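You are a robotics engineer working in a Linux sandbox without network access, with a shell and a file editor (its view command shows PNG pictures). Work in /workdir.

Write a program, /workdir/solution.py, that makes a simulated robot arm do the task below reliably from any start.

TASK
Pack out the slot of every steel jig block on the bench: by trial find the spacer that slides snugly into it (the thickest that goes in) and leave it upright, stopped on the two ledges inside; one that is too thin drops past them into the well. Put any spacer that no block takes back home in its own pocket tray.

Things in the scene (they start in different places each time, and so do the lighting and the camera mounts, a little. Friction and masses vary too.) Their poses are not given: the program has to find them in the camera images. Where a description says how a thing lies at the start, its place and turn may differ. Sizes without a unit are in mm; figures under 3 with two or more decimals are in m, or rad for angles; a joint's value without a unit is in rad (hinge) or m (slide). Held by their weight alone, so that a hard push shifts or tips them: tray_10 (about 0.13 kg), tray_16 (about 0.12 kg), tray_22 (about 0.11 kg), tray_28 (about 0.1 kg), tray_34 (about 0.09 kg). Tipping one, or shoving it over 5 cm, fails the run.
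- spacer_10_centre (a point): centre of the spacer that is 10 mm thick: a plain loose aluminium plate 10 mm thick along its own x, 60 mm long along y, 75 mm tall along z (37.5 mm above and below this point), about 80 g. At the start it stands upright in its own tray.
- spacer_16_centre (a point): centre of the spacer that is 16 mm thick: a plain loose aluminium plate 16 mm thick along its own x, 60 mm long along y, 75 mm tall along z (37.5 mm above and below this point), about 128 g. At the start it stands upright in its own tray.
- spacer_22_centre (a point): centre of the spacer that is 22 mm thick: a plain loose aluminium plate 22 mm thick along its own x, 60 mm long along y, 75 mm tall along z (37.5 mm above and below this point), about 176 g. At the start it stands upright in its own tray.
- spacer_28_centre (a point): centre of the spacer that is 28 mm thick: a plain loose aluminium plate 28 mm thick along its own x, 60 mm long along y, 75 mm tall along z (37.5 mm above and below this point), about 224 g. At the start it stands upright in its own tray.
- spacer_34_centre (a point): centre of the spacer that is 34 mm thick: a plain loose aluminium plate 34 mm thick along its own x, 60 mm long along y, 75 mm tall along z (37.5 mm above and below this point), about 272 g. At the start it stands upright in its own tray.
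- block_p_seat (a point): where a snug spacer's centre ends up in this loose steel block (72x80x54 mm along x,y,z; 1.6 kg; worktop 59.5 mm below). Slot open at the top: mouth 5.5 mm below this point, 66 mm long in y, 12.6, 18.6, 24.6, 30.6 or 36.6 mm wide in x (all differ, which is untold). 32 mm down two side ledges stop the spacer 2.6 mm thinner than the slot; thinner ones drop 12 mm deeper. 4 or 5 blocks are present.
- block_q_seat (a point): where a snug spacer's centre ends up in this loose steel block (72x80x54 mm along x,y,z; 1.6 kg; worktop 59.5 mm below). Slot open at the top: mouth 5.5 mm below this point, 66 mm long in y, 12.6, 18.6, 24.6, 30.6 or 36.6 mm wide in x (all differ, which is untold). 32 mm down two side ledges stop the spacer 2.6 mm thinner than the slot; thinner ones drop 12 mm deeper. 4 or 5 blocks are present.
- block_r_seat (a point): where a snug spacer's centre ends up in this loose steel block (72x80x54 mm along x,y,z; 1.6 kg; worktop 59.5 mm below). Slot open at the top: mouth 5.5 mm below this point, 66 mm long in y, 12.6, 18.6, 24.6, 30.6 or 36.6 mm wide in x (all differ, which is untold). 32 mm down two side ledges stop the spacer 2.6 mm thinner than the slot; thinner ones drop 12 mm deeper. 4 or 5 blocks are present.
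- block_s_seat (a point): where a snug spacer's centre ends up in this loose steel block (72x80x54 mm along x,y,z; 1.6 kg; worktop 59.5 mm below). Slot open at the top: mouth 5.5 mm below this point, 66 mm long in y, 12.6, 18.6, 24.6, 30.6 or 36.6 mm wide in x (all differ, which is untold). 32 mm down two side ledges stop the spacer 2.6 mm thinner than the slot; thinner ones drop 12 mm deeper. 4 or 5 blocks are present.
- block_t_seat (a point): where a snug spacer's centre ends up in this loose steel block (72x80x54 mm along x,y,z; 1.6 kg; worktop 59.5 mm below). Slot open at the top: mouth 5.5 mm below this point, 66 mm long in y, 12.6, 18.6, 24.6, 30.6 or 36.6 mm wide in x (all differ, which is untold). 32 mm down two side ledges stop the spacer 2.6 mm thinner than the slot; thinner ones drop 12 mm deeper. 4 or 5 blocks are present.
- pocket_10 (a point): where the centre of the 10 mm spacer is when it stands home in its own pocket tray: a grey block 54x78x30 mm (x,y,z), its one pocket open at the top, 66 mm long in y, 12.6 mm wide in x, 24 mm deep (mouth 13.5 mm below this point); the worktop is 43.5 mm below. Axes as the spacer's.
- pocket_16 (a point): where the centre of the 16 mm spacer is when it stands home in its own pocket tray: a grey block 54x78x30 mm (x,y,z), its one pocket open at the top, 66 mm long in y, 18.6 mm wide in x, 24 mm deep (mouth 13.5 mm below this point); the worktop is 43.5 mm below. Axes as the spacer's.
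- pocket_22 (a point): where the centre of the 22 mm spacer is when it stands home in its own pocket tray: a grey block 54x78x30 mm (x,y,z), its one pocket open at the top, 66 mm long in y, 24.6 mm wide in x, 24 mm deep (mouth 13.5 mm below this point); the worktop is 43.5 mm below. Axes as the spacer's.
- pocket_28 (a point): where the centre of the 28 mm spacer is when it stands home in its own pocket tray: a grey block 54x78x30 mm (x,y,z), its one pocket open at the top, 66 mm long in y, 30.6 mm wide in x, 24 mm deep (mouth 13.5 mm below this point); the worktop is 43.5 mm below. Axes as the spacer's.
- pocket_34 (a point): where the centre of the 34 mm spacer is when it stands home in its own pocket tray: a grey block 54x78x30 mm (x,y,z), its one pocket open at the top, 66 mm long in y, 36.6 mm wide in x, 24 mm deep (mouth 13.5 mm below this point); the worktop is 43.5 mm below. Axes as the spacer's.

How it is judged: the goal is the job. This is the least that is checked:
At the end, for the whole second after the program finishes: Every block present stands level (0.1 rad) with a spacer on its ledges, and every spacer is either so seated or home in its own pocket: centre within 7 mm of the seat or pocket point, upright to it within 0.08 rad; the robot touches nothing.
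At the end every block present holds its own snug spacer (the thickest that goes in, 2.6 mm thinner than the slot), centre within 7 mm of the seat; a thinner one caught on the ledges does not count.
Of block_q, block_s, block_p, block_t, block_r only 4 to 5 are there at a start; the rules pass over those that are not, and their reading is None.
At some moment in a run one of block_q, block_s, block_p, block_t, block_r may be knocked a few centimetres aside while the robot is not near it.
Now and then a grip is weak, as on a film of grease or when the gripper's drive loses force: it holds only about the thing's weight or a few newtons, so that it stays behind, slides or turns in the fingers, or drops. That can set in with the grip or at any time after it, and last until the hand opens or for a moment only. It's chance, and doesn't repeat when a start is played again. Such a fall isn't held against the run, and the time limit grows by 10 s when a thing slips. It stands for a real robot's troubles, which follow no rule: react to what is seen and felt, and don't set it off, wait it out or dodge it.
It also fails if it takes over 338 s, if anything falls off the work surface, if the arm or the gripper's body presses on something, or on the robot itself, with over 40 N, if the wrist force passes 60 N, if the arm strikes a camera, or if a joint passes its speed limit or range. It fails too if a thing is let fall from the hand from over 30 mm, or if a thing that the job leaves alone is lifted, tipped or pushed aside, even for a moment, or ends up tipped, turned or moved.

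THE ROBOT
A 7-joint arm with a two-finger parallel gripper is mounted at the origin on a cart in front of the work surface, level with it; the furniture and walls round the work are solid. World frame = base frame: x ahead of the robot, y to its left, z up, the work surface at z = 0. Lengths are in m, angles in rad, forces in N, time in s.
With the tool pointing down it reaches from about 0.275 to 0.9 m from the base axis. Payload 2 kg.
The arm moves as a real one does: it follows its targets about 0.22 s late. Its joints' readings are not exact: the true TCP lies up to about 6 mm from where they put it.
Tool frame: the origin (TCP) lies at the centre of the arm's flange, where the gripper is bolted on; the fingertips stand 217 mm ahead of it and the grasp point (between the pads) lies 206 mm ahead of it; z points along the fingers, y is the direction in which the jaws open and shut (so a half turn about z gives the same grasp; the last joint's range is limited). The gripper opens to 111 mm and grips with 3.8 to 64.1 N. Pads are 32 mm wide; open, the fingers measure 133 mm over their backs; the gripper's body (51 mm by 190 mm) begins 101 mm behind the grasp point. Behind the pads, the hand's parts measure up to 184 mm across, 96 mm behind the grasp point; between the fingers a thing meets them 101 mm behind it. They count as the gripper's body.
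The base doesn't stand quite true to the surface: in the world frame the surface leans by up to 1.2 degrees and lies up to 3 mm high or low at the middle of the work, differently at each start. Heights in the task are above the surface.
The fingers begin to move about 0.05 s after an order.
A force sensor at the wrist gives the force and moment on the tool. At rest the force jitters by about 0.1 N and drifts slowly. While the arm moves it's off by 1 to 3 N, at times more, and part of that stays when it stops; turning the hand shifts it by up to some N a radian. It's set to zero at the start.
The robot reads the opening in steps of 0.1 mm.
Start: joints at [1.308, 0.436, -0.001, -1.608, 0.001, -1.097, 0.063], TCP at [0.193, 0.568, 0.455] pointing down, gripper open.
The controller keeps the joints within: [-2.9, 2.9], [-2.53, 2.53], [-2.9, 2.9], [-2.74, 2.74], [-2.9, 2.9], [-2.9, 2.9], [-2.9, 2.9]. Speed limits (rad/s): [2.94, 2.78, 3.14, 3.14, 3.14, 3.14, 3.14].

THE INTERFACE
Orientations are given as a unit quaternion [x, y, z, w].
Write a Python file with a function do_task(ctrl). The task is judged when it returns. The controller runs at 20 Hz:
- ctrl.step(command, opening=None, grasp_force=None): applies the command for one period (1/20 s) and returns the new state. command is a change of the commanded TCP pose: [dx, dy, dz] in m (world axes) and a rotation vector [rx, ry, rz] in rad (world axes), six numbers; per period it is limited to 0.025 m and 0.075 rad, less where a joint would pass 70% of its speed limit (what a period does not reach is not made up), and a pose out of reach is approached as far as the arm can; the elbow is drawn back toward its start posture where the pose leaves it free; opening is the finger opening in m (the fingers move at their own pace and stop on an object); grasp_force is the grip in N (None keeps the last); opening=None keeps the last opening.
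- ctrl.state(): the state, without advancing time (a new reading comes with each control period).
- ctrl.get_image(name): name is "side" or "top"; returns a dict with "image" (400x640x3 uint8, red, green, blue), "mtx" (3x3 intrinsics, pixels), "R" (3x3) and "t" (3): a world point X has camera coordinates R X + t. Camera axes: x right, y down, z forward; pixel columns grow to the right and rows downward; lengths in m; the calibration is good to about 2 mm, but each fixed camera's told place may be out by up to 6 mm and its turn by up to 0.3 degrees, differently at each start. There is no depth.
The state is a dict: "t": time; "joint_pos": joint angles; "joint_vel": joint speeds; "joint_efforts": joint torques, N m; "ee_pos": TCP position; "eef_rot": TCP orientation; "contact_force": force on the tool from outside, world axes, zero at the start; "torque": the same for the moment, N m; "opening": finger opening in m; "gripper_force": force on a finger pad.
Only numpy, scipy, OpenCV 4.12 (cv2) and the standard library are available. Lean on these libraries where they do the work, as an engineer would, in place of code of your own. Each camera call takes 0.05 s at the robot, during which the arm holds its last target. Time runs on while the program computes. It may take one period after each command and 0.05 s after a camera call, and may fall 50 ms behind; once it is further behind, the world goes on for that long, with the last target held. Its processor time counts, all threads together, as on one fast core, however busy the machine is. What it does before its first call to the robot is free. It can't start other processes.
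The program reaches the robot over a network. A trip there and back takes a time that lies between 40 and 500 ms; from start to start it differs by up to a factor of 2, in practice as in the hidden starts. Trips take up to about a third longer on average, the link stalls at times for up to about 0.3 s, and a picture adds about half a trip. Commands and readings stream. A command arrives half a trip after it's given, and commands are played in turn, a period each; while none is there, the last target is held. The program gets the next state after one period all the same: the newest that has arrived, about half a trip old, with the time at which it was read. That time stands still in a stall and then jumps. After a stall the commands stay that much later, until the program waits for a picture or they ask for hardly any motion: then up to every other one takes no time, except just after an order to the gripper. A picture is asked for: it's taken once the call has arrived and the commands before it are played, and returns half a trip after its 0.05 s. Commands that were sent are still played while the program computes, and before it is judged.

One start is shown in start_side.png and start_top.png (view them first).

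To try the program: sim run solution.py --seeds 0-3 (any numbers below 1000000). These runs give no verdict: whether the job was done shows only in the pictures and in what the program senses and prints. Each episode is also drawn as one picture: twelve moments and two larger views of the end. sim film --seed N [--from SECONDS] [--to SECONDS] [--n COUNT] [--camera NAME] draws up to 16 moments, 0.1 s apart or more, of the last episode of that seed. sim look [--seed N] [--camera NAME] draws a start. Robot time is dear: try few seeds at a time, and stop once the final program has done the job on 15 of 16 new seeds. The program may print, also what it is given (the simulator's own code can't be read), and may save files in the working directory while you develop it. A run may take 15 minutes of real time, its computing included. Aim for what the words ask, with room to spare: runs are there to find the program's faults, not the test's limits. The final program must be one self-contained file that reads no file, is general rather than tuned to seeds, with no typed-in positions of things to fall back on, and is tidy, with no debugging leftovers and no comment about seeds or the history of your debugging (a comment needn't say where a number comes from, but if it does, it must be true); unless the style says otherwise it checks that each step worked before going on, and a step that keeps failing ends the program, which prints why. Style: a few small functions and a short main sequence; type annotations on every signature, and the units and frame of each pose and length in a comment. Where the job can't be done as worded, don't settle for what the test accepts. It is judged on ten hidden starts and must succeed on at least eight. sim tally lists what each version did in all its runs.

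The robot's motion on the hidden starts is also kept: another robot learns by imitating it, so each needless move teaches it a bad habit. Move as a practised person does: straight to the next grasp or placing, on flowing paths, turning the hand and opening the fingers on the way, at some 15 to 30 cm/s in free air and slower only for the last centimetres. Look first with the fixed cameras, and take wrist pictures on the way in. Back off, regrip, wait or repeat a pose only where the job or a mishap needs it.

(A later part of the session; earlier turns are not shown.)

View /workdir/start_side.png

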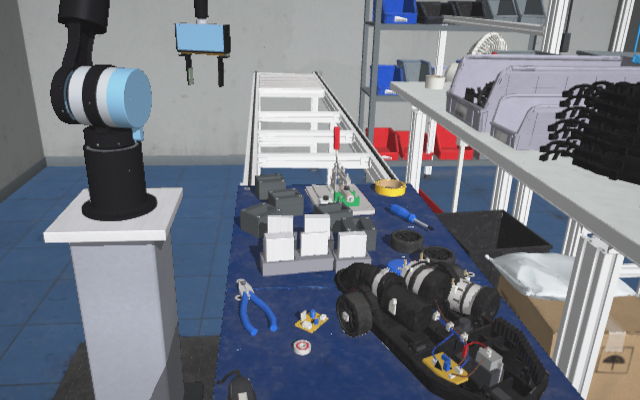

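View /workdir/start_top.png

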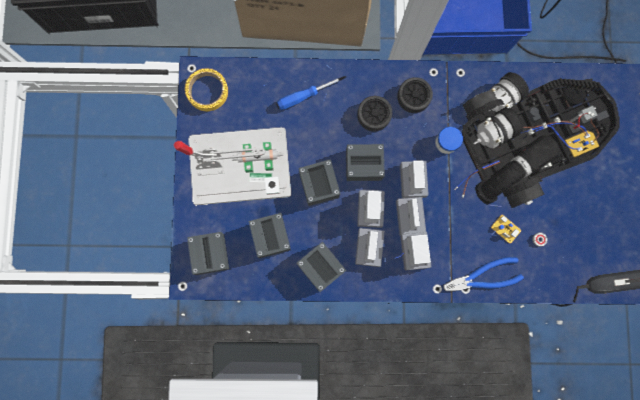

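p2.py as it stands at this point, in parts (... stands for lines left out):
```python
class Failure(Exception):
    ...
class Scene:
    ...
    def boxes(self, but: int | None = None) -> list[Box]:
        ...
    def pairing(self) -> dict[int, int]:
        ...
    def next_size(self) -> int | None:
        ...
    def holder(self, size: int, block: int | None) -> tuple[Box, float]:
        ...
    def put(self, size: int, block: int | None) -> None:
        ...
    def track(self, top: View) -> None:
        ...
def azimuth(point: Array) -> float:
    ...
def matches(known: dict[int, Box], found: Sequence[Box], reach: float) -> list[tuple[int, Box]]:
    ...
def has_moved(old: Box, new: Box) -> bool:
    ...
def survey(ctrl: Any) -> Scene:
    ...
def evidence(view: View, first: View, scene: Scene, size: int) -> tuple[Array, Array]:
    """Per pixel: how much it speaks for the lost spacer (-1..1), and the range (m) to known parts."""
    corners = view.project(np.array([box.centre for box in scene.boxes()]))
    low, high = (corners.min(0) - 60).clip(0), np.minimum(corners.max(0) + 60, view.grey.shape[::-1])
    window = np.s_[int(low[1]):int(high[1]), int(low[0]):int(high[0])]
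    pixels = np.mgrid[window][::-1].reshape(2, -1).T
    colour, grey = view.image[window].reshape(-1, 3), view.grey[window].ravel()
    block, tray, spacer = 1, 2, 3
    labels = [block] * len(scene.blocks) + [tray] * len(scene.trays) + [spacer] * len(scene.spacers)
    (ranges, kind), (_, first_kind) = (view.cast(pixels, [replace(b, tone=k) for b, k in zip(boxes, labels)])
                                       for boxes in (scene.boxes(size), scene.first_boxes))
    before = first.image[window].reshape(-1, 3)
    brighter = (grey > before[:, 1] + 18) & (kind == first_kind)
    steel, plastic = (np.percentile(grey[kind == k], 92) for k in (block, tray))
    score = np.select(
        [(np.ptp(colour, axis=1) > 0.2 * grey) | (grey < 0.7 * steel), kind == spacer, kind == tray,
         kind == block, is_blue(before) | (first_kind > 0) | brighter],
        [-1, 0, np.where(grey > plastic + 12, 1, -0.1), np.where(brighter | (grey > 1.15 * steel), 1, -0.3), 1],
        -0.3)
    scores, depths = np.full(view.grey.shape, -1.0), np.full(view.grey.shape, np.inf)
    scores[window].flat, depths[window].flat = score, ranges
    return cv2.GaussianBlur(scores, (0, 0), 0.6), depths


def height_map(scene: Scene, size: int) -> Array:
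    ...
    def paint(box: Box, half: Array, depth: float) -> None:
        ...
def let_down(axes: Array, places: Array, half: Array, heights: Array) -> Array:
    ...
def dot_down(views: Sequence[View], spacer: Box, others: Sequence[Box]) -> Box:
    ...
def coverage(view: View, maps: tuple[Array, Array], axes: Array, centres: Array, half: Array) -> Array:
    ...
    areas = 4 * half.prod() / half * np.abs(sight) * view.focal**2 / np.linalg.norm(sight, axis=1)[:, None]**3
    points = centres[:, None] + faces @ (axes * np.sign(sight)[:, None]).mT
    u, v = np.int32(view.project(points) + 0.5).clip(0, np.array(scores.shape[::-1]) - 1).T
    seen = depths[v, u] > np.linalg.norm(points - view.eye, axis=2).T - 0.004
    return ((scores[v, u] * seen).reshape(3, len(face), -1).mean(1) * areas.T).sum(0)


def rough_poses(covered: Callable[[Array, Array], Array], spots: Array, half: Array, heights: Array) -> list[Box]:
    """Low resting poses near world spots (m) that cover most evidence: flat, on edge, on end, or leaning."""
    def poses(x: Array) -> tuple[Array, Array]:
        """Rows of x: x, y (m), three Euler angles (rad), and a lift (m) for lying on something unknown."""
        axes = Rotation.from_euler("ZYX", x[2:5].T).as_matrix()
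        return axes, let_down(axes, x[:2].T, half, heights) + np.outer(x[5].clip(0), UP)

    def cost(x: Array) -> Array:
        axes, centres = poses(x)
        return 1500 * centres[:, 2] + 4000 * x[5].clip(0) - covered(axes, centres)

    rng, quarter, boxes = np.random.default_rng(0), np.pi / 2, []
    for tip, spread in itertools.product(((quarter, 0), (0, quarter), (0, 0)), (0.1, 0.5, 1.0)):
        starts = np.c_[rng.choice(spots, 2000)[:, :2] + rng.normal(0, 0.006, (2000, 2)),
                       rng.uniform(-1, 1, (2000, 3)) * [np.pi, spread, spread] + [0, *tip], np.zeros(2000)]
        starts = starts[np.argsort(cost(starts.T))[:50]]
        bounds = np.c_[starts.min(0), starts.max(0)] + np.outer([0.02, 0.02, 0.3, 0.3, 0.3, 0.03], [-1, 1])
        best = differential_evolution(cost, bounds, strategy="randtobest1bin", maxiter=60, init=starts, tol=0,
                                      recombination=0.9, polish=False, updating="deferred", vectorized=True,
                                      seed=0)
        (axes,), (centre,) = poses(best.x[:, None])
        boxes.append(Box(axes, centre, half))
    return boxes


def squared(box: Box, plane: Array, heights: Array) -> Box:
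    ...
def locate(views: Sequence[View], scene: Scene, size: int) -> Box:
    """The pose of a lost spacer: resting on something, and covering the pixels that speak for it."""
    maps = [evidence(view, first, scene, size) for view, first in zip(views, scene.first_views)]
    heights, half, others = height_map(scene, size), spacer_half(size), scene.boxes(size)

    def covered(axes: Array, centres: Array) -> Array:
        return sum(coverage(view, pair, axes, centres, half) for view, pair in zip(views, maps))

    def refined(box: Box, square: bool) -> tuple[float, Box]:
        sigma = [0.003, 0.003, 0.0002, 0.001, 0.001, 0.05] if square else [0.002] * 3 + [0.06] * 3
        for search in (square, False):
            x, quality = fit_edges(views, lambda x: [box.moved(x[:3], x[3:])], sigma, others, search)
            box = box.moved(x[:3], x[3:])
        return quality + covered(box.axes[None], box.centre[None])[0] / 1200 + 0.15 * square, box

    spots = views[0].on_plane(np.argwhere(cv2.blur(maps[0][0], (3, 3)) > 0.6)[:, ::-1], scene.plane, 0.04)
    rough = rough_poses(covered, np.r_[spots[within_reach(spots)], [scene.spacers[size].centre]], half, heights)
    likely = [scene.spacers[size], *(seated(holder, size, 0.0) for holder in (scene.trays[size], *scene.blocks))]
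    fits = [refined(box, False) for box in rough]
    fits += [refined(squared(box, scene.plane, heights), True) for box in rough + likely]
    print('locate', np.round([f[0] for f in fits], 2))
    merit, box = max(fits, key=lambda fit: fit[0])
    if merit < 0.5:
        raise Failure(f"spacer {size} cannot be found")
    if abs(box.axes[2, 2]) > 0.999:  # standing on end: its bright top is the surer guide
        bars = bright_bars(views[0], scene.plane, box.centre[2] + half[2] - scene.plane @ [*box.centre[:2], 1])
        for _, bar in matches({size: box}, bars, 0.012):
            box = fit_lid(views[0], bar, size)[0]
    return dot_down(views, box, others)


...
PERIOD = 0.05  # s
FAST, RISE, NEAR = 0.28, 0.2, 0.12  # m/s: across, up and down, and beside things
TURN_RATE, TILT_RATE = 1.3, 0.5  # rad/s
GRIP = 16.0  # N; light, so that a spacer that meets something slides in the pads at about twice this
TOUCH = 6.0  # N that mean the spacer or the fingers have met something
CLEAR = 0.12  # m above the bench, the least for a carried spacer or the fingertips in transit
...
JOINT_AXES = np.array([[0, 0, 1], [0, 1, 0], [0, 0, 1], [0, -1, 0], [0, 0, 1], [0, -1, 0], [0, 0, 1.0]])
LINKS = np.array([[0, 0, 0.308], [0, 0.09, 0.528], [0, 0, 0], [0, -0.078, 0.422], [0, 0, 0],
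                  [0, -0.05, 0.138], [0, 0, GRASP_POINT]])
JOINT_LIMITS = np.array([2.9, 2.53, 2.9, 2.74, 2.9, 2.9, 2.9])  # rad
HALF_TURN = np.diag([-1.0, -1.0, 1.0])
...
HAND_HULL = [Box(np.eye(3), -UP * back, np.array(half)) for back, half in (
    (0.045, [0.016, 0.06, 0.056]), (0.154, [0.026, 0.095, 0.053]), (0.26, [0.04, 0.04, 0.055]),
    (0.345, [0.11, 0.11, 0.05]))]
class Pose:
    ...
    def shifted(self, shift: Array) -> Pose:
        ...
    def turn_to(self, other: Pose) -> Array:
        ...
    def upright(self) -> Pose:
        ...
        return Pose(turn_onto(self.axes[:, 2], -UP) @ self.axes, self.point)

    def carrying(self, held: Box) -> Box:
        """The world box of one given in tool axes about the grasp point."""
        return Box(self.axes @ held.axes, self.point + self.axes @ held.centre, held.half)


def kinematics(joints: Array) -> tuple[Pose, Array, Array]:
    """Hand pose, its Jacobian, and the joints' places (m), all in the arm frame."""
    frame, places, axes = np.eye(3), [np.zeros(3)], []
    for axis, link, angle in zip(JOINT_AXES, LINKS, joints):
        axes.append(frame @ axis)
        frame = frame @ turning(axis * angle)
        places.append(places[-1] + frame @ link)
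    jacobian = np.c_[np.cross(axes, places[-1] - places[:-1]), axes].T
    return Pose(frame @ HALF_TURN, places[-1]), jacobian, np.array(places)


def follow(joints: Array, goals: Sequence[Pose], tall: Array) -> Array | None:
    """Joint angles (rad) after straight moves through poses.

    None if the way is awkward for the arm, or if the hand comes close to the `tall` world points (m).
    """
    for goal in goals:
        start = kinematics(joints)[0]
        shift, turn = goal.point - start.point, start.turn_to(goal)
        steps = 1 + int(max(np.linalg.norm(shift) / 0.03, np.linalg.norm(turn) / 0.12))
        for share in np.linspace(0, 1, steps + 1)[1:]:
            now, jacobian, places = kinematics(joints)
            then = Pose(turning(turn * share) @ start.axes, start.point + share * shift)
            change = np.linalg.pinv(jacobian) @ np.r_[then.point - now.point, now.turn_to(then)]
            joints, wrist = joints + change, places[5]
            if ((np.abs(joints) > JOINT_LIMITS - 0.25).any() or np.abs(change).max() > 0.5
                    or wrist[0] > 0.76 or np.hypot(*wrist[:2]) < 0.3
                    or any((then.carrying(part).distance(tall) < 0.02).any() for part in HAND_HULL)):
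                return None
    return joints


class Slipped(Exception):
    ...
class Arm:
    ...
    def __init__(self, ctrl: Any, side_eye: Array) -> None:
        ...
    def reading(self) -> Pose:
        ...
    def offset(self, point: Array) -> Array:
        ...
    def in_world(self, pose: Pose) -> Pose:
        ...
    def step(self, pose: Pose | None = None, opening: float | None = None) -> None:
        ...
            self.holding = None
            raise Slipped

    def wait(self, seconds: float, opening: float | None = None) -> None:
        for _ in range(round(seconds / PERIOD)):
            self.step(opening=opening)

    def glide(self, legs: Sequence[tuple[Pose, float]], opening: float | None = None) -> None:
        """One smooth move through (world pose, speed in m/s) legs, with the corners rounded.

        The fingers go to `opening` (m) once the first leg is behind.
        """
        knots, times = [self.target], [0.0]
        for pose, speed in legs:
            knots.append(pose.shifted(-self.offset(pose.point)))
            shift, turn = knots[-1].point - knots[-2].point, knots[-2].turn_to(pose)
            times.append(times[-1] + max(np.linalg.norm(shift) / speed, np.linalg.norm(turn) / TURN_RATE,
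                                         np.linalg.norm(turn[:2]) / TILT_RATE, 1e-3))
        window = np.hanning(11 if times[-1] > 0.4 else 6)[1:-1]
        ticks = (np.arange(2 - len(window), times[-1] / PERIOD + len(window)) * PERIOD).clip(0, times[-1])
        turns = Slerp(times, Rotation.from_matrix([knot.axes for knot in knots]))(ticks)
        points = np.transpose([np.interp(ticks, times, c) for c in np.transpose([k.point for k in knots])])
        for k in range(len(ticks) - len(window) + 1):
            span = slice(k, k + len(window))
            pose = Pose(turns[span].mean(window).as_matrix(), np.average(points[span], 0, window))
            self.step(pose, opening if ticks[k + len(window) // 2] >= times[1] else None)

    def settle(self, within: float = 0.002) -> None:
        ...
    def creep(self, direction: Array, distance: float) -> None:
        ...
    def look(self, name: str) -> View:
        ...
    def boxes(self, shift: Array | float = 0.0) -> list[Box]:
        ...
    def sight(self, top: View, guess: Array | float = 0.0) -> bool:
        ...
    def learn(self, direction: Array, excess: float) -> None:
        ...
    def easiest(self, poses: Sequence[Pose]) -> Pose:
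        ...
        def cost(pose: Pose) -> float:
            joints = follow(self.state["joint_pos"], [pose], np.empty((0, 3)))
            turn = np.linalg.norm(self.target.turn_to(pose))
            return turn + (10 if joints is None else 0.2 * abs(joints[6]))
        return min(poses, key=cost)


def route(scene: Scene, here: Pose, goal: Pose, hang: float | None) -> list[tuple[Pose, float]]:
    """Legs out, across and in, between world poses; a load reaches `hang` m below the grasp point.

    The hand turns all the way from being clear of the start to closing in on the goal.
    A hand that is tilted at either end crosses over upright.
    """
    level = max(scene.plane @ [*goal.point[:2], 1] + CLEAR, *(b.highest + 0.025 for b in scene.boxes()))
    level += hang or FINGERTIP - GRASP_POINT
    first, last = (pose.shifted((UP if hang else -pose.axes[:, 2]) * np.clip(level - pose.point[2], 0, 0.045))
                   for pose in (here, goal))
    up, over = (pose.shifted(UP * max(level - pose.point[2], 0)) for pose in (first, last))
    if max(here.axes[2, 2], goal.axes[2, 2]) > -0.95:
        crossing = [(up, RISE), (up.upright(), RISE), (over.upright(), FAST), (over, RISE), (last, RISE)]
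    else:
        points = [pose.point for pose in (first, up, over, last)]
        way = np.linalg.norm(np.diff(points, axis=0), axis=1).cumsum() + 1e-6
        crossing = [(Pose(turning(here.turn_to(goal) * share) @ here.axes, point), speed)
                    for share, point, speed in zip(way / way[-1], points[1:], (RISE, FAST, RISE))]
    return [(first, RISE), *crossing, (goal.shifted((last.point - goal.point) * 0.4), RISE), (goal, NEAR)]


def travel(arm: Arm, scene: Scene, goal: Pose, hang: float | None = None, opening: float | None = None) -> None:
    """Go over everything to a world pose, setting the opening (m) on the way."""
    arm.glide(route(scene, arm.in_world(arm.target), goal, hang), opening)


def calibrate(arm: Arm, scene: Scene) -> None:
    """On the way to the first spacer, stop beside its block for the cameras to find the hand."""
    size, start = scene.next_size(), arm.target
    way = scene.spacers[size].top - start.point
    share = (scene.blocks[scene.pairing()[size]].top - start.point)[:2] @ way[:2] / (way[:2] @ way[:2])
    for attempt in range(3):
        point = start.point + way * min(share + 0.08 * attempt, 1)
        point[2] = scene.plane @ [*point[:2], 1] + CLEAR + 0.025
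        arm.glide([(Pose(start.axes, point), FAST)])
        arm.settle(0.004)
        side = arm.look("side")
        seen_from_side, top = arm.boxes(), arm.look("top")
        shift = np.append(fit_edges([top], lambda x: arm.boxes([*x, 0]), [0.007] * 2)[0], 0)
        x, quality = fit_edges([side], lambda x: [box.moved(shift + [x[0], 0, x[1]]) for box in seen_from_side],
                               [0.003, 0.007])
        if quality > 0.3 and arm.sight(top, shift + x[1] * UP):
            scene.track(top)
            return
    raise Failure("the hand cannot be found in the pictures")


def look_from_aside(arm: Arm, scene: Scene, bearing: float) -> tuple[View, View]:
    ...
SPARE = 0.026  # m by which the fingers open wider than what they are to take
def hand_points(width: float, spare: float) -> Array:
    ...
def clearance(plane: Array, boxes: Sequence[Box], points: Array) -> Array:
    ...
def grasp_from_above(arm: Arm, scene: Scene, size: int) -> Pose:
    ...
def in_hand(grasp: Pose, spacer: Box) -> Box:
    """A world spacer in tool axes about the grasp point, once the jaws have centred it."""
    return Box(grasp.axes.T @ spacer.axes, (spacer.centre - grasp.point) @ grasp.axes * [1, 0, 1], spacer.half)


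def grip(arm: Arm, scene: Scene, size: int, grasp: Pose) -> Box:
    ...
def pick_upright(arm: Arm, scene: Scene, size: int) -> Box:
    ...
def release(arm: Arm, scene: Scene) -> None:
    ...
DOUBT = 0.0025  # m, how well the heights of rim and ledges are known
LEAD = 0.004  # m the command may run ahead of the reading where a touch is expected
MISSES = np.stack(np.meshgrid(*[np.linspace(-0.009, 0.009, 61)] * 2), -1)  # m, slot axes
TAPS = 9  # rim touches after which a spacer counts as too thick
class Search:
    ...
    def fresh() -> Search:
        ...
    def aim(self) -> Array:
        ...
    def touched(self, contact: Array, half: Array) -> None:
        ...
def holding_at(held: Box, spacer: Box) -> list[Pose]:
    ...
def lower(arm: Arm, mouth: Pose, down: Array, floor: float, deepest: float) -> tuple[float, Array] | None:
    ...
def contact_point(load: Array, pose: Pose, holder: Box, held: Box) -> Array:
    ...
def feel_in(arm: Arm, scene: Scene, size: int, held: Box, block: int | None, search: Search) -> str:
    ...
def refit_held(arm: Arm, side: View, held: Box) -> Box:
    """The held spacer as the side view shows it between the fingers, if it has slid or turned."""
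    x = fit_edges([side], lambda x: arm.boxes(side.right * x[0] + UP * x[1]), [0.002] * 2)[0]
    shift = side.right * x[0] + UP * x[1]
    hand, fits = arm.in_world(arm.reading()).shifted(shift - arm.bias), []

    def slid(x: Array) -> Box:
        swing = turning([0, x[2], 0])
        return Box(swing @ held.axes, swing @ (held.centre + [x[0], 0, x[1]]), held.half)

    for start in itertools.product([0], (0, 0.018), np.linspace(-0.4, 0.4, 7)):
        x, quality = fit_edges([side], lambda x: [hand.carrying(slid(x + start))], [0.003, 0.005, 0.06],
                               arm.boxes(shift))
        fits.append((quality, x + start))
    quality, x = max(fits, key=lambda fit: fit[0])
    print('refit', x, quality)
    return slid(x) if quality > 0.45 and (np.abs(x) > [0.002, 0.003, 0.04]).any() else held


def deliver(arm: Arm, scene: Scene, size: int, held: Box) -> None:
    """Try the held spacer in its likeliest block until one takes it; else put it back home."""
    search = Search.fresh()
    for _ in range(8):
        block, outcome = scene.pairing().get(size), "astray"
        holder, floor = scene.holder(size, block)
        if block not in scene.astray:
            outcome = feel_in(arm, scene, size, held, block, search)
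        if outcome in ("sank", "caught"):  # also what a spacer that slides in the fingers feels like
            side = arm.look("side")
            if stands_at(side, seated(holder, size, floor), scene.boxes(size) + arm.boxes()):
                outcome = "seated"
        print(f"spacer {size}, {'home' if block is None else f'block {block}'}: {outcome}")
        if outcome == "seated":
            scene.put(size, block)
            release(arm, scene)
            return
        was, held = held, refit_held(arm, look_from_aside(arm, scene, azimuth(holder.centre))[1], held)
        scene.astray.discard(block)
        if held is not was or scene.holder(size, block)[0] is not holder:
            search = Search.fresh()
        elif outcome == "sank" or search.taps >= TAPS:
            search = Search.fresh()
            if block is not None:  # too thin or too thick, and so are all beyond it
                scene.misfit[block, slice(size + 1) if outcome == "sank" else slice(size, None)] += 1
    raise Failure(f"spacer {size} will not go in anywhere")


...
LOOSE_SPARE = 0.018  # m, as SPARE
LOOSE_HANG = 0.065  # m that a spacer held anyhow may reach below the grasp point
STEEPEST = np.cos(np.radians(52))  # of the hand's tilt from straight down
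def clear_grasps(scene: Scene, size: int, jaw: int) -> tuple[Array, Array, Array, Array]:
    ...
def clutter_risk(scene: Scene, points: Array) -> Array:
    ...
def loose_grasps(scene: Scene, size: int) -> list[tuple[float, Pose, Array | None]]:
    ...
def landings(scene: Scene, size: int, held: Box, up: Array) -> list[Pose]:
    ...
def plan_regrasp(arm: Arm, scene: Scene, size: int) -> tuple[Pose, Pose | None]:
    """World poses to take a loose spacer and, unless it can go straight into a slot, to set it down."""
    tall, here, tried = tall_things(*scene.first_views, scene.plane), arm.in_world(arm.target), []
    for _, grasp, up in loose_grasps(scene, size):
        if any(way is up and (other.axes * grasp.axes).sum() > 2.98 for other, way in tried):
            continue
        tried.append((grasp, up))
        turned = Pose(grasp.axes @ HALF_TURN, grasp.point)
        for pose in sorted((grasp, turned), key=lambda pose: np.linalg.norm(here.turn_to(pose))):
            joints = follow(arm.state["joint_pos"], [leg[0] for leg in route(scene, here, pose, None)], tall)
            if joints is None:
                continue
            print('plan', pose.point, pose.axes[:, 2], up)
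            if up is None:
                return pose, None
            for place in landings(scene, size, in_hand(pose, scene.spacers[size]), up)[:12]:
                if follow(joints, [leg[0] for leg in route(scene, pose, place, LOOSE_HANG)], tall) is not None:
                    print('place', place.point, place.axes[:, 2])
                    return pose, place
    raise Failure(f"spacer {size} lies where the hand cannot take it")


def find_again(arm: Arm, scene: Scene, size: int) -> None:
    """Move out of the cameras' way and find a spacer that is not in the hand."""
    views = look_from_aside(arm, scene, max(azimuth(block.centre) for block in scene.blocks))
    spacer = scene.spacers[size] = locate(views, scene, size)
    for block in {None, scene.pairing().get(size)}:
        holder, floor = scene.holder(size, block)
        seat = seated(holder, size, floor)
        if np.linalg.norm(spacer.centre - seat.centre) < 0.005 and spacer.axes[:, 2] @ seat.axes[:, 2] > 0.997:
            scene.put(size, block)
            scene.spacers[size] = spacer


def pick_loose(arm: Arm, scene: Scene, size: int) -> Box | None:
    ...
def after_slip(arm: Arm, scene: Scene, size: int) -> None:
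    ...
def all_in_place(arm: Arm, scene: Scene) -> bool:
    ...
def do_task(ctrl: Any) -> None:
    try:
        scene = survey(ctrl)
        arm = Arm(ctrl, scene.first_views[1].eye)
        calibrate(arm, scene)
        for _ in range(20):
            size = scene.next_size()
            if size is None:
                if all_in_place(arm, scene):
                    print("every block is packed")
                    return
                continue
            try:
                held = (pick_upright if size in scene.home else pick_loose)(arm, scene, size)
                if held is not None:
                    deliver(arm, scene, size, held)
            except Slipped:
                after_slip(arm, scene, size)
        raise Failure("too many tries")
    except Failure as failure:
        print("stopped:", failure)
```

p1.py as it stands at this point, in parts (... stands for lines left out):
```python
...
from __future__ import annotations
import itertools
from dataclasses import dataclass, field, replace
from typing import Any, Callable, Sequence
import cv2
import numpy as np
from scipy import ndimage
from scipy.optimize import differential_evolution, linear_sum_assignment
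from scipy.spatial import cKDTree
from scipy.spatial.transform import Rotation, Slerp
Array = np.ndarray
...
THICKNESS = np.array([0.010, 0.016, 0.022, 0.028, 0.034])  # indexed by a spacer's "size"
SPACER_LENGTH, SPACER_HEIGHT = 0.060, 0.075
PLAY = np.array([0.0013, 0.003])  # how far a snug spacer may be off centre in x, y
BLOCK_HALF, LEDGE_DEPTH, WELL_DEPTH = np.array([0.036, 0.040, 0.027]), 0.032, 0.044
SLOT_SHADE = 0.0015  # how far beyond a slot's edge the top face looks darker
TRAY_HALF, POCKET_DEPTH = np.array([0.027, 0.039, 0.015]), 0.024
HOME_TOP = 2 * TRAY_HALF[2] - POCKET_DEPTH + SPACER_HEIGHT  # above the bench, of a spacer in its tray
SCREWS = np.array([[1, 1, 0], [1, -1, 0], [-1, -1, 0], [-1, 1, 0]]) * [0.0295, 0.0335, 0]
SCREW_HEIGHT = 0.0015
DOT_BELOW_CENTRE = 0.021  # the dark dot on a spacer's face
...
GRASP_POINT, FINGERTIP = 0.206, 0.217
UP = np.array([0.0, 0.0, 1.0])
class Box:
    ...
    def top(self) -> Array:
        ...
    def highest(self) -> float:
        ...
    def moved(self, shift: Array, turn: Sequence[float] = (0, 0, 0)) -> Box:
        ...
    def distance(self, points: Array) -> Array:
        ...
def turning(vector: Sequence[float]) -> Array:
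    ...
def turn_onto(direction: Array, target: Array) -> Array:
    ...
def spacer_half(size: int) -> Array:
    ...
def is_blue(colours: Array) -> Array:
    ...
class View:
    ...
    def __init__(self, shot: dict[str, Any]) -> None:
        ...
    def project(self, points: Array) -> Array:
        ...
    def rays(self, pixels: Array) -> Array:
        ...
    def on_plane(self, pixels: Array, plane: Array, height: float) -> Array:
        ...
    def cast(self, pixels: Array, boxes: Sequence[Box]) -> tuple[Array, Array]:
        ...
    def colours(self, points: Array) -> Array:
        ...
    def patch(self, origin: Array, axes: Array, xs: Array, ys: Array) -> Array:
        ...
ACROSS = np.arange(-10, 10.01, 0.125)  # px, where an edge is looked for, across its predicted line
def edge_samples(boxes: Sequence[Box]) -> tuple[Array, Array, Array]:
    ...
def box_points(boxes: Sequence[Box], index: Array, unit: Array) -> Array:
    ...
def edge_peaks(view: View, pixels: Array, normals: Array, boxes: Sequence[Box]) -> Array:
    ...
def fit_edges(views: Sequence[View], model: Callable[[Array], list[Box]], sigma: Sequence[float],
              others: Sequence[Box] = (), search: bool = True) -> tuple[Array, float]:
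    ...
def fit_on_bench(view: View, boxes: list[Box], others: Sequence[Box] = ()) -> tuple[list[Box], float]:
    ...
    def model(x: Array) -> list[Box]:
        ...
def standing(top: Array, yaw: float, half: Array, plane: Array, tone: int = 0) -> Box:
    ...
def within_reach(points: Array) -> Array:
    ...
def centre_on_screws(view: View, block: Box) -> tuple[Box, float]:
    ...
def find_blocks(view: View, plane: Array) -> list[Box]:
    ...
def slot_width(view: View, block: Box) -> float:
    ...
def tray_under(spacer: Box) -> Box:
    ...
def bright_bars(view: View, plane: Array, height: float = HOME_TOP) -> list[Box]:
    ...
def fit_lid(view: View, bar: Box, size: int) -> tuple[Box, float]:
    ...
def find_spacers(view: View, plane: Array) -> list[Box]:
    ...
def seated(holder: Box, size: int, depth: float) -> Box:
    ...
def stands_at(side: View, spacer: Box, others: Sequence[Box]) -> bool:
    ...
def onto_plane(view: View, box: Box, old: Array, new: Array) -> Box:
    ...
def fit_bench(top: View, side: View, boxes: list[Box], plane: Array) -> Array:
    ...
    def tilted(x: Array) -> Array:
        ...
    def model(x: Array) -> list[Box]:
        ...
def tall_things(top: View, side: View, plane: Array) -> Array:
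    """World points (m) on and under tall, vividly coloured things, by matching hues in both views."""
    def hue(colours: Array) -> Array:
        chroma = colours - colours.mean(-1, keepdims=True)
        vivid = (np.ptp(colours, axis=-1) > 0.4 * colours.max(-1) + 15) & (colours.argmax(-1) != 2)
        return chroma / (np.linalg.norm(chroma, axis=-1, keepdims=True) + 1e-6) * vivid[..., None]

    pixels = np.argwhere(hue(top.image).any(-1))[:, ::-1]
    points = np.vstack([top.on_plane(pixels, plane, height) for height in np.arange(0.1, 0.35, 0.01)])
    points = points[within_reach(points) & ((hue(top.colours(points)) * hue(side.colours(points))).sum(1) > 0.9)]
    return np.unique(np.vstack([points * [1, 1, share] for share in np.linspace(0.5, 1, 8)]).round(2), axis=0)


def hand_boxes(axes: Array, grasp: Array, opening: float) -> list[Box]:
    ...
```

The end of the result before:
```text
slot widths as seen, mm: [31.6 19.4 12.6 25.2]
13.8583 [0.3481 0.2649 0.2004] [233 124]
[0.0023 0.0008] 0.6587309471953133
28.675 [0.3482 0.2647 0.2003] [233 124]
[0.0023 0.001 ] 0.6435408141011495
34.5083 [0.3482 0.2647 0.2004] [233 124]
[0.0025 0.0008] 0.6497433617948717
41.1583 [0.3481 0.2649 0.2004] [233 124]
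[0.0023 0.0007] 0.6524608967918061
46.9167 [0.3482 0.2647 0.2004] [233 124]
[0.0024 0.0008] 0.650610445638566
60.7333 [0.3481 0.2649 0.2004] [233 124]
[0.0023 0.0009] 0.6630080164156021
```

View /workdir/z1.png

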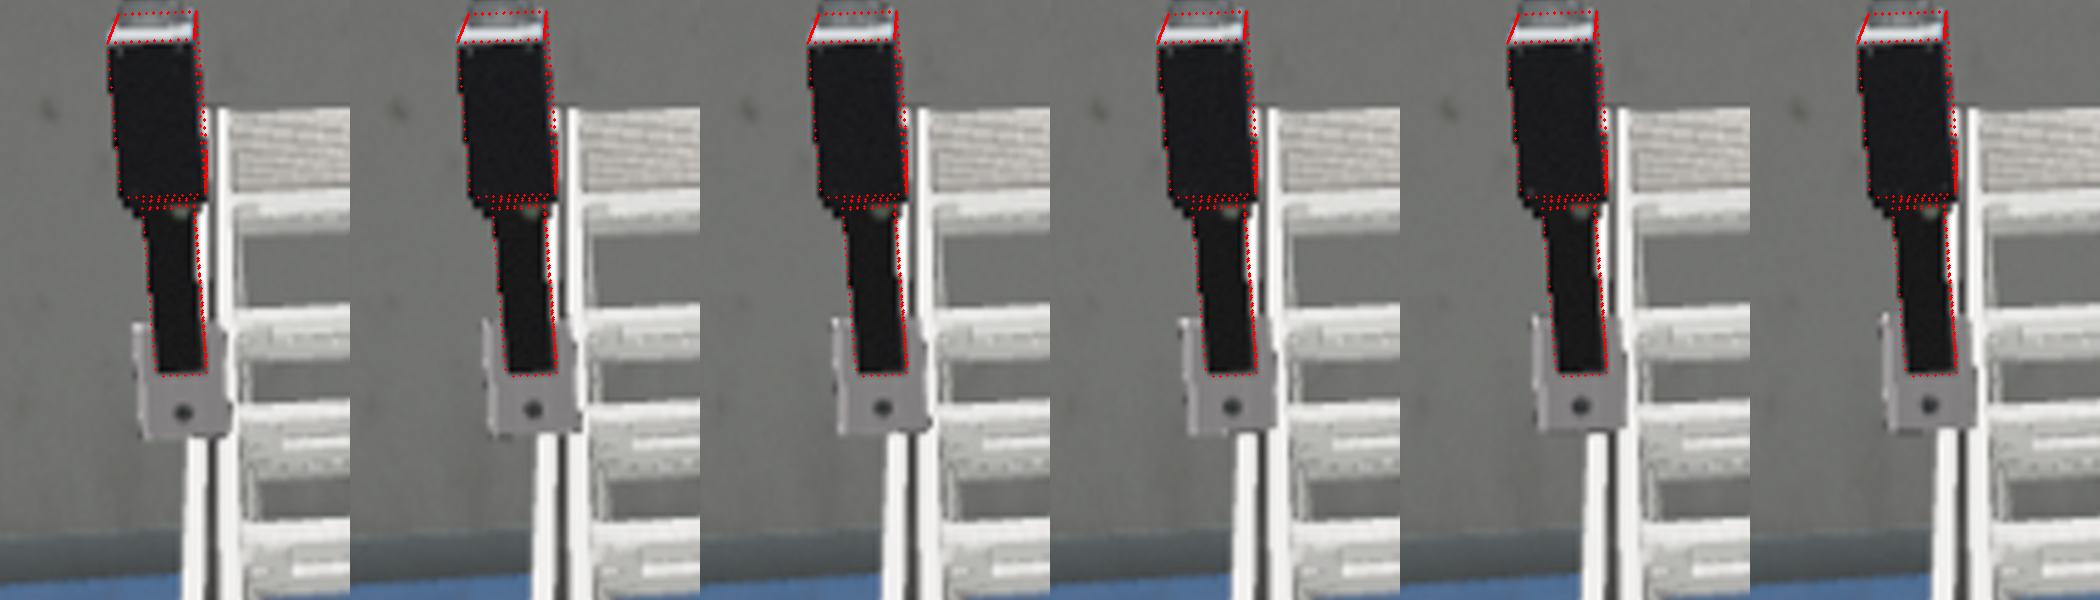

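```bash
cd /workdir && python3 - <<'E'
s=open('p2.py').read()
old=s[s.index("    hand, fits = arm.in_world(arm.reading()).shifted(shift"):s.index("def deliver(")]
new='''    hand = arm.in_world(arm.reading()).shifted(shift - arm.bias)

    def slid(x: Array) -> Box:
        """Moved along the tool's x and z (m), and swung about the jaws' axis (rad)."""
        swing = turning([0, x[2], 0])
        return Box(swing @ held.axes, swing @ (held.centre + [x[0], 0, x[1]]), held.half)

    def fit(start: Sequence[float], search: bool) -> tuple[float, Array]:
        x, quality = fit_edges([side], lambda x: [hand.carrying(slid(x + start))], [0.003, 0.005, 0.06],
                               arm.boxes(shift), search)
        return quality - 0.07 * search, x + start

    starts = itertools.product([0], (0, 0.018), np.linspace(-0.4, 0.4, 7))
    quality, x = max([fit((0, 0, 0), False), *(fit(start, True) for start in starts)], key=lambda f: f[0])
    print('refit', x, quality)
    return slid(x) if quality > 0.38 and (np.abs(x) > [0.002, 0.003, 0.04]).any() else held


'''
s=s.replace(old,new)
s=s.replace('''            size = scene.next_size()
            if size is None:
                if all''','''            size = scene.next_size()
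            if size is None:
                if all''')
open('p2.py','w').write(s)
E
cat > build.sh <<'E'
cat p1.py p2.py | grep -v -E "^\s*print\('(stands|locate|sight|lower|contact|refit|plan|place)'" | sed "s/ slipped\", arm.state\['t'\])/ slipped\")/" > solution.py
E
sh build.sh; grep -n "print(" solution.py; awk 'length>110{print FILENAME":"FNR": "length}' p1.py p2.py; python3 -m pyflakes solution.py 2>&1 | head
python3 - <<'E'
import ast,re
src=open('/workdir/solution.py').read(); t=ast.parse(src)
for n in ast.walk(t):
    if isinstance(n,ast.FunctionDef):
        if n.returns is None or any(a.annotation is None and a.arg!='self' for a in n.args.args): print('unannotated',n.name)
        if len(re.findall(r'\b'+n.name+r'\b',src))<2: print('unused',n.name)
        if n.end_lineno-n.lineno>30: print('long',n.name,n.end_lineno-n.lineno)
for w in set(re.findall(r'\b[A-Z][A-Z_]{2,}\b',src)):
    if len(re.findall(r'\b'+w+r'\b',src))<2: print('once',w)
E
```

```text
459:                print(f"block {k} has moved")
468:                    print(f"tray {size} has moved")
502:    print("slot widths as seen, mm:", np.round(widths * 1000, 1))
966:        print("weak grip; gripping again")
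1128:        print(f"spacer {size}, {'home' if block is None else f'block {block}'}: {outcome}")
1284:    print(f"spacer {size} slipped")
1305:        print(f"spacer {size} does not show in its place")
1321:                    print("every block is packed")
1332:        print("stopped:", failure)
p1.py:385: 113
p2.py:131: 112
p2.py:192: 114
p2.py:241: 112
p2.py:242: 113
p2.py:250: 111
p2.py:478: 112
p2.py:496: 112
p2.py:552: 111
p2.py:851: 111
p2.py:864: 111
p2.py:897: 111
long fit_edges 39
long feel_in 33
unused do_task
once CHAIN_APPROX_NONE
once ZYX
once RETR_LIST
once INTER_LINEAR
once INTER_CUBIC
once BORDER_CONSTANT
```

```bash
cd /workdir && python3 - <<'E'
def sub(f,pairs):
    s=open(f).read()
    for a,b in pairs:
        assert s.count(a)==1,a
        s=s.replace(a,b)
    open(f,'w').write(s)
sub('p1.py',[('''    points = points[within_reach(points) & ((hue(top.colours(points)) * hue(side.colours(points))).sum(1) > 0.9)]
''','''    alike = (hue(top.colours(points)) * hue(side.colours(points))).sum(1) > 0.9
    points = points[within_reach(points) & alike]
''')])
sub('p2.py',[('''         kind == block, is_blue(before) | (first_kind > 0) | brighter],
        [-1, 0, np.where(grey > plastic + 12, 1, -0.1), np.where(brighter | (grey > 1.15 * steel), 1, -0.3), 1],
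        -0.3)''','''         kind == block, is_blue(before) | (first_kind > 0) | brighter],
        [-1, 0, np.where(grey > plastic + 12, 1, -0.1),
         np.where(brighter | (grey > 1.15 * steel), 1, -0.3), 1], -0.3)'''),
('''def rough_poses(covered: Callable[[Array, Array], Array], spots: Array, half: Array, heights: Array) -> list[Box]:''','''def rough_poses(covered: Callable[[Array, Array], Array], spots: Array, half: Array,
                heights: Array) -> list[Box]:'''),
('''    rough = rough_poses(covered, np.r_[spots[within_reach(spots)], [scene.spacers[size].centre]], half, heights)
    likely = [scene.spacers[size], *(seated(holder, size, 0.0) for holder in (scene.trays[size], *scene.blocks))]
''','''    last = scene.spacers[size]
    rough = rough_poses(covered, np.r_[spots[within_reach(spots)], [last.centre]], half, heights)
    likely = [last, *(seated(holder, size, 0.0) for holder in (scene.trays[size], *scene.blocks))]
'''),
('''        bars = bright_bars(views[0], scene.plane, box.centre[2] + half[2] - scene.plane @ [*box.centre[:2], 1])
        for _, bar in matches({size: box}, bars, 0.012):''','''        height = box.centre[2] + half[2] - scene.plane @ [*box.centre[:2], 1]
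        for _, bar in matches({size: box}, bright_bars(views[0], scene.plane, height), 0.012):'''),
('''def travel(arm: Arm, scene: Scene, goal: Pose, hang: float | None = None, opening: float | None = None) -> None:''','''def travel(arm: Arm, scene: Scene, goal: Pose, hang: float | None = None,
           opening: float | None = None) -> None:'''),
('''        x, quality = fit_edges([side], lambda x: [box.moved(shift + [x[0], 0, x[1]]) for box in seen_from_side],
                               [0.003, 0.007])''','''        x, quality = fit_edges([side], lambda x: [box.moved(shift + [x[0], 0, x[1]]) for box in hand],
                               [0.003, 0.007])'''),
('seen_from_side, top =','hand, top ='),
('''    return Box(grasp.axes.T @ spacer.axes, (spacer.centre - grasp.point) @ grasp.axes * [1, 0, 1], spacer.half)''','''    centre = (spacer.centre - grasp.point) @ grasp.axes * [1, 0, 1]
    return Box(grasp.axes.T @ spacer.axes, centre, spacer.half)'''),
('''                if follow(joints, [leg[0] for leg in route(scene, pose, place, LOOSE_HANG)], tall) is not None:''','''                if follow(joints, route(scene, pose, place, LOOSE_HANG), tall) is not None:'''),
('''follow(arm.state["joint_pos"], [leg[0] for leg in route(scene, here, pose, None)], tall)''','''follow(arm.state["joint_pos"], route(scene, here, pose, None), tall)'''),
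('''def follow(joints: Array, goals: Sequence[Pose], tall: Array)''','''def follow(joints: Array, legs: Sequence[Leg], tall: Array)'''),
('after straight moves through poses.','after straight moves along the legs.'),
('    for goal in goals:\n','    for goal, _ in legs:\n'),
('[pose], np.empty((0, 3)))','[(pose, FAST)], np.empty((0, 3)))'),
('''def kinematics(''','''Leg = tuple[Pose, float]  # a world pose, and the speed (m/s) at which to go there


def kinematics('''),
('legs: Sequence[tuple[Pose, float]], opening','legs: Sequence[Leg], opening'),
('through (world pose, speed in m/s) legs,','along the legs,'),
('hang: float | None) -> list[tuple[Pose, float]]:','hang: float | None) -> list[Leg]:'),
('''        if np.linalg.norm(spacer.centre - seat.centre) < 0.005 and spacer.axes[:, 2] @ seat.axes[:, 2] > 0.997:''','''        upright = spacer.axes[:, 2] @ seat.axes[:, 2] > 0.997
        if upright and np.linalg.norm(spacer.centre - seat.centre) < 0.005:'''),
])
E
sh build.sh; awk 'length>110' solution.py; sim run solution.py --seeds 100-103
```

```text
    arm.step(opening=arm.state["opening"] + 0.012 if arm.state["opening"] > 0.004 else THICKNESS[size] + SPARE)
seed 100: ran (50.66 s, 2.47 s of it while the program computed)
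  peaks (forces smoothed over 0.04 s; joint_speed as a share of its limit): {'wrist_N': 36.42, 'joint_speed': 0.41}
  printed:
    slot widths as seen, mm: [18.  24.6 12.4 36.8]
    spacer 4, block 3: refused
    block 3 has moved
    spacer 4, block 3: seated
    spacer 1, block 0: seated
    spacer 0, block 2: seated
    spacer 2 slipped
    spacer 2, block 1: seated
    spacer 1 does not show in its place
    every block is packed
seed 101: ran (48.73 s, 0.58 s of it while the program computed)
  peaks (forces smoothed over 0.04 s; joint_speed as a share of its limit): {'wrist_N': 32.48, 'joint_speed': 0.5}
  printed:
    slot widths as seen, mm: [31.  25.2 12.2 37.6 19.6]
    spacer 0, block 2: seated
    spacer 3, block 0: seated
    spacer 1, block 4: seated
    spacer 4, block 3: seated
    block 4 has moved
    spacer 2, block 1: seated
    every block is packed
seed 102: ran (56.16 s, 0.68 s of it while the program computed)
  peaks (forces smoothed over 0.04 s; joint_speed as a share of its limit): {'wrist_N': 36.55, 'joint_speed': 0.48}
  printed:
    slot widths as seen, mm: [31.4 12.8 37.8 26. ]
    spacer 3, block 0: refused
    block 0 has moved
    spacer 3, block 0: refused
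    spacer 3, block 0: seated
    spacer 4, block 2: refused
    spacer 4, block 2: seated
    spacer 2, block 3: seated
    spacer 0, block 1: seated
    every block is packed
seed 103: ran (41.24 s, 0.48 s of it while the program computed)
  peaks (forces smoothed over 0.04 s; joint_speed as a share of its limit): {'wrist_N': 33.31, 'joint_speed': 0.5}
  printed:
    slot widths as seen, mm: [24.8 12.  30.4 36.6]
    spacer 0, block 1: seated
    spacer 3, block 2: seated
    block 0 has moved
    spacer 2, block 0: seated
    spacer 4, block 3: seated
    every block is packed
seed 100 drawn, picture: /workdir/pics/film_38_100.png
seed 101 drawn, picture: /workdir/pics/film_38_101.png
seed 102 drawn, picture: /workdir/pics/film_38_102.png
seed 103 drawn, picture: /workdir/pics/film_38_103.png
4 run
```

View /workdir/pics/film_38_100.png

View /workdir/pics/film_38_102.png

```bash
cd /workdir && (cat p1.py p2.py wrap.py) > dev.py && sim run dev.py --seeds 102 | cut -c1-170
```

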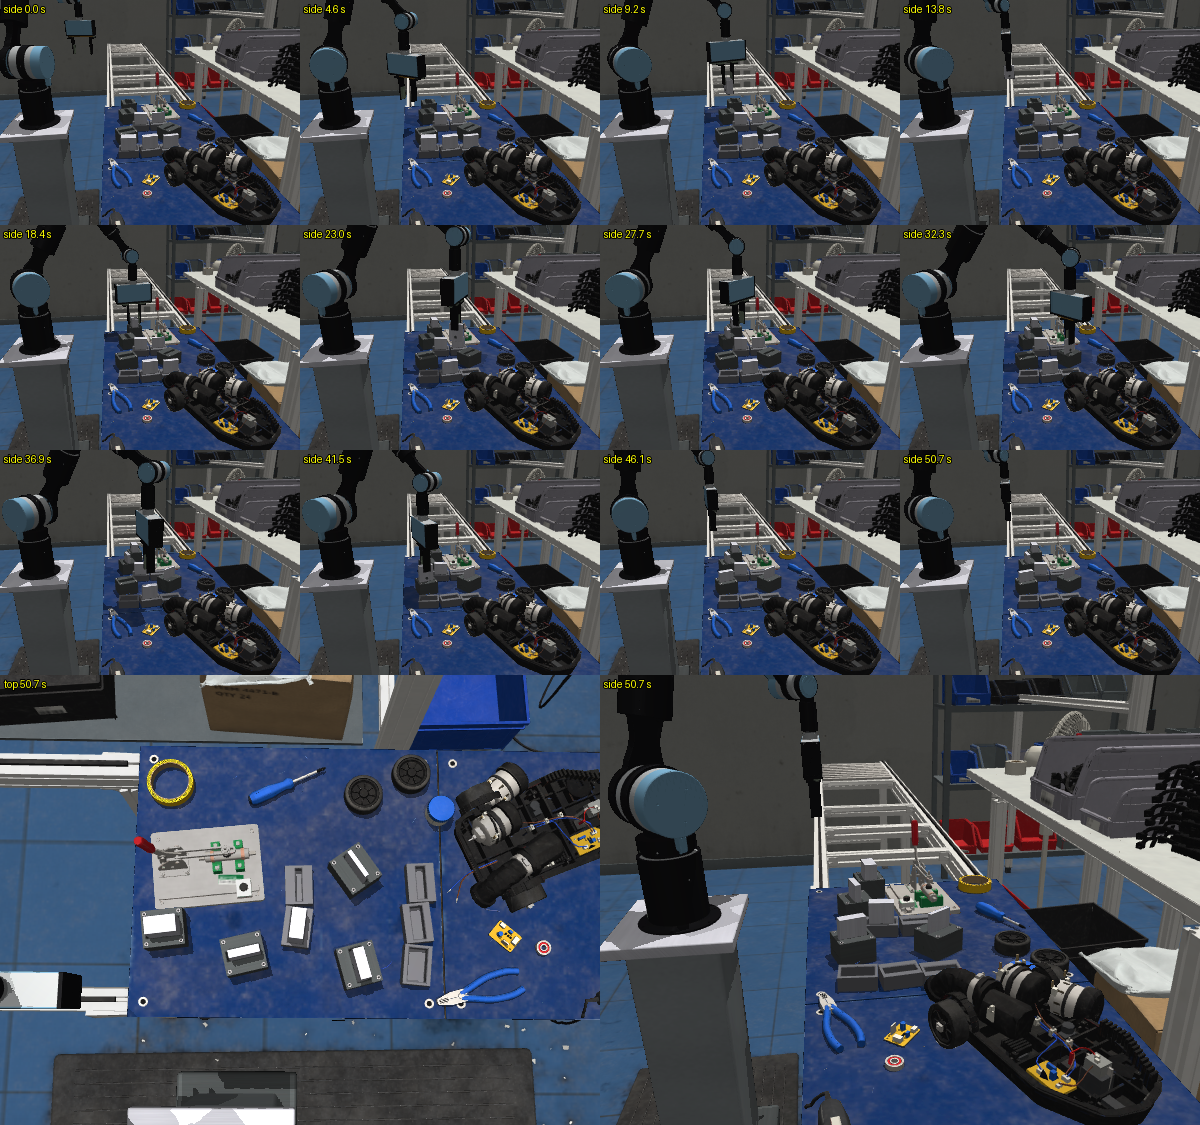

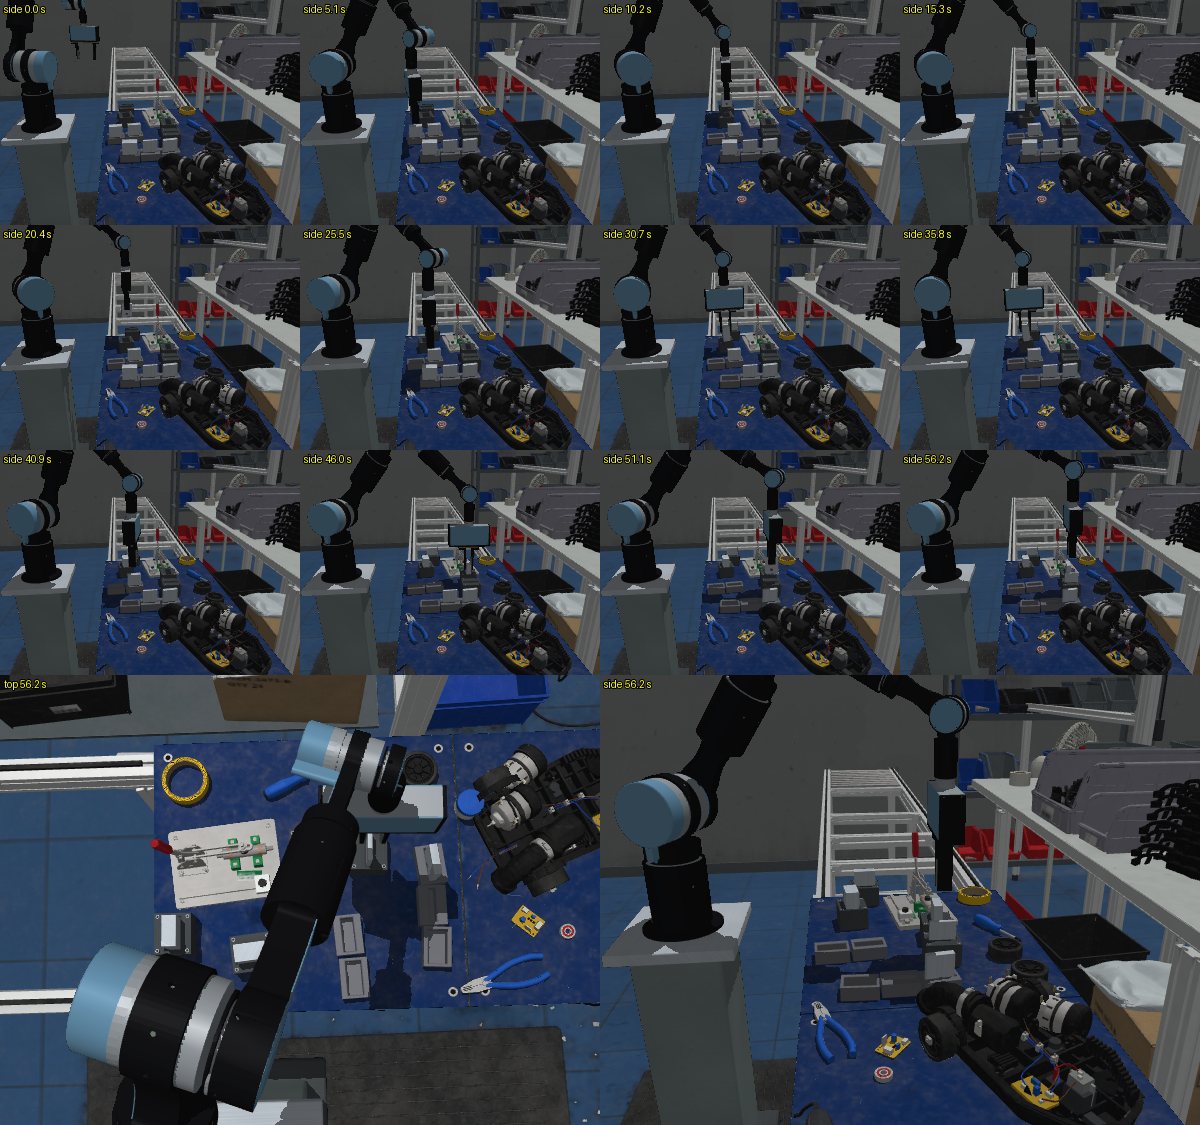

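```text
seed 102: ran (52.88 s, 0.68 s of it while the program computed)
  peaks (forces smoothed over 0.04 s; joint_speed as a share of its limit): {'wrist_N': 35.23, 'joint_speed': 0.48}
  printed:
    slot widths as seen, mm: [31.4 12.8 37.8 26. ]
    sight [0.3163 0.066  0.1329] [ 6.5102  5.3808 -7.0431] [0.1539 1.0275] 0.4337974338338766
    sight [ 0.3815 -0.2287  0.0551] [ 7.9679  1.0357 -7.0431] [ 1.4578 -4.3452] 0.35712288052494273
    lower [-0. -0.] (np.float64(-0.0011568181624396594), array([-3.0632, -1.3072, 28.4563,  0.0666,  0.8165,  0.0542])) 9.3917
    contact [12.6868  0.2096]
    lower [-2.1 -0. ] (np.float64(-0.0006084906848652395), array([-1.7382,  0.0969, 19.1102,  0.3357,  0.4067,  0.0299])) 10.8917
    contact [14.5465 -2.8039]
    spacer 3, block 0: refused
    block 0 has moved
    refit [ 0.0004 -0.0011  0.0058] 0.715272653095634
    lower [-0. -0.] (np.float64(-0.00047017248908332965), array([-4.1686, -0.3864, 25.2431,  0.2826,  0.8878,  0.0589])) 15.8083
    contact [13.5875 -8.3608]
    lower [-2.1 -0. ] (np.float64(-0.00037605394606610783), array([-2.9935, -0.2854, 21.7564,  0.3617,  0.6197,  0.0228])) 16.95
    contact [18.4361 -7.7689]
    spacer 3, block 0: refused
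    refit [ 0.001  -0.0013 -0.0217] 0.7356070115608598
    lower [-4.2 -0. ] (np.float64(0.03082696030164967), array([-4.1166,  1.4456, 20.4818,  0.4406,  0.7035,  0.0065])) 22.825
    spacer 3, block 0: seated
    sight [0.4772 0.1181 0.071 ] [ 8.465   5.9604 -7.0431] [1.9548 0.5795] 0.40695464175063606
    sight [ 0.4387 -0.3931  0.0551] [ 8.2288 -0.9128 -7.0431] [ 1.4862 -6.3625] 0.26198074953902006
    spacer 4 slipped 27.5833
    stands [-1.1701 -1.8684] 0.6706072401387109
    sight [ 0.4386 -0.3934  0.0549] [ 8.2671 -1.0559 -7.0431] [ 1.5257 -6.5053] 0.2624148000058113
    lower [-0. -0.] (np.float64(-0.004755334986631011), array([-7.7434, -1.2734, 34.2707, -0.1317,  1.5422,  0.0179])) 32.6083
    contact [-14.8022  -2.0155]
    lower [ 2.1 -0. ] (np.float64(0.02978937328767259), array([-3.0084,  2.3123, 36.5321,  0.4856,  0.8766,  0.0186])) 34.8167
    spacer 4, block 2: seated
    sight [ 0.4331 -0.0344  0.0708] [ 7.3484  4.169  -7.0431] [-0.1095 -1.4928] 0.48981312181336356
    sight [ 0.4653 -0.2203  0.056 ] [ 8.6468  1.1851 -7.0431] [ 1.5292 -2.2546] 0.32318470501230284
    lower [-0. -0.] (np.float64(0.0324147290691218), array([-1.3615, -0.4386, 10.9015,  0.1584,  0.5   ,  0.0366])) 42.3
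    spacer 2, block 3: seated
    sight [ 0.6351 -0.1453  0.0696] [ 9.8558  3.0319 -7.0431] [0.3937 0.6796] 0.5040781163611482
    sight [ 0.5173 -0.3865  0.054 ] [ 9.6507 -1.1862 -7.0431] [ 0.5499 -1.02  ] 0.2985067397182143
    lower [-0. -0.] (np.float64(0.03168051147301754), array([-3.9617,  2.975 , 24.2382,  0.9704,  0.8839,  0.0053])) 49.525
    spacer 0, block 1: seated
    sight [ 0.6273 -0.2631  0.0679] [11.0773  0.795  -7.0431] [ 1.0502 -0.2242] 0.3485987136623882
    stands [ 0.6651 -0.6363] 0.6179751450941106
    stands [-0.2111 -0.1239] 0.6643566414412538
    stands [-0.7359 -0.8446] 0.6587291288396057
    stands [ 0.8857 -1.5131] 0.6621440548325697
    stands [0.2321 0.0778] 0.7123165006630604
    every block is packed
    log data/r43690
seed 102 drawn, picture: /workdir/pics/film_39_102.png
1 run
```

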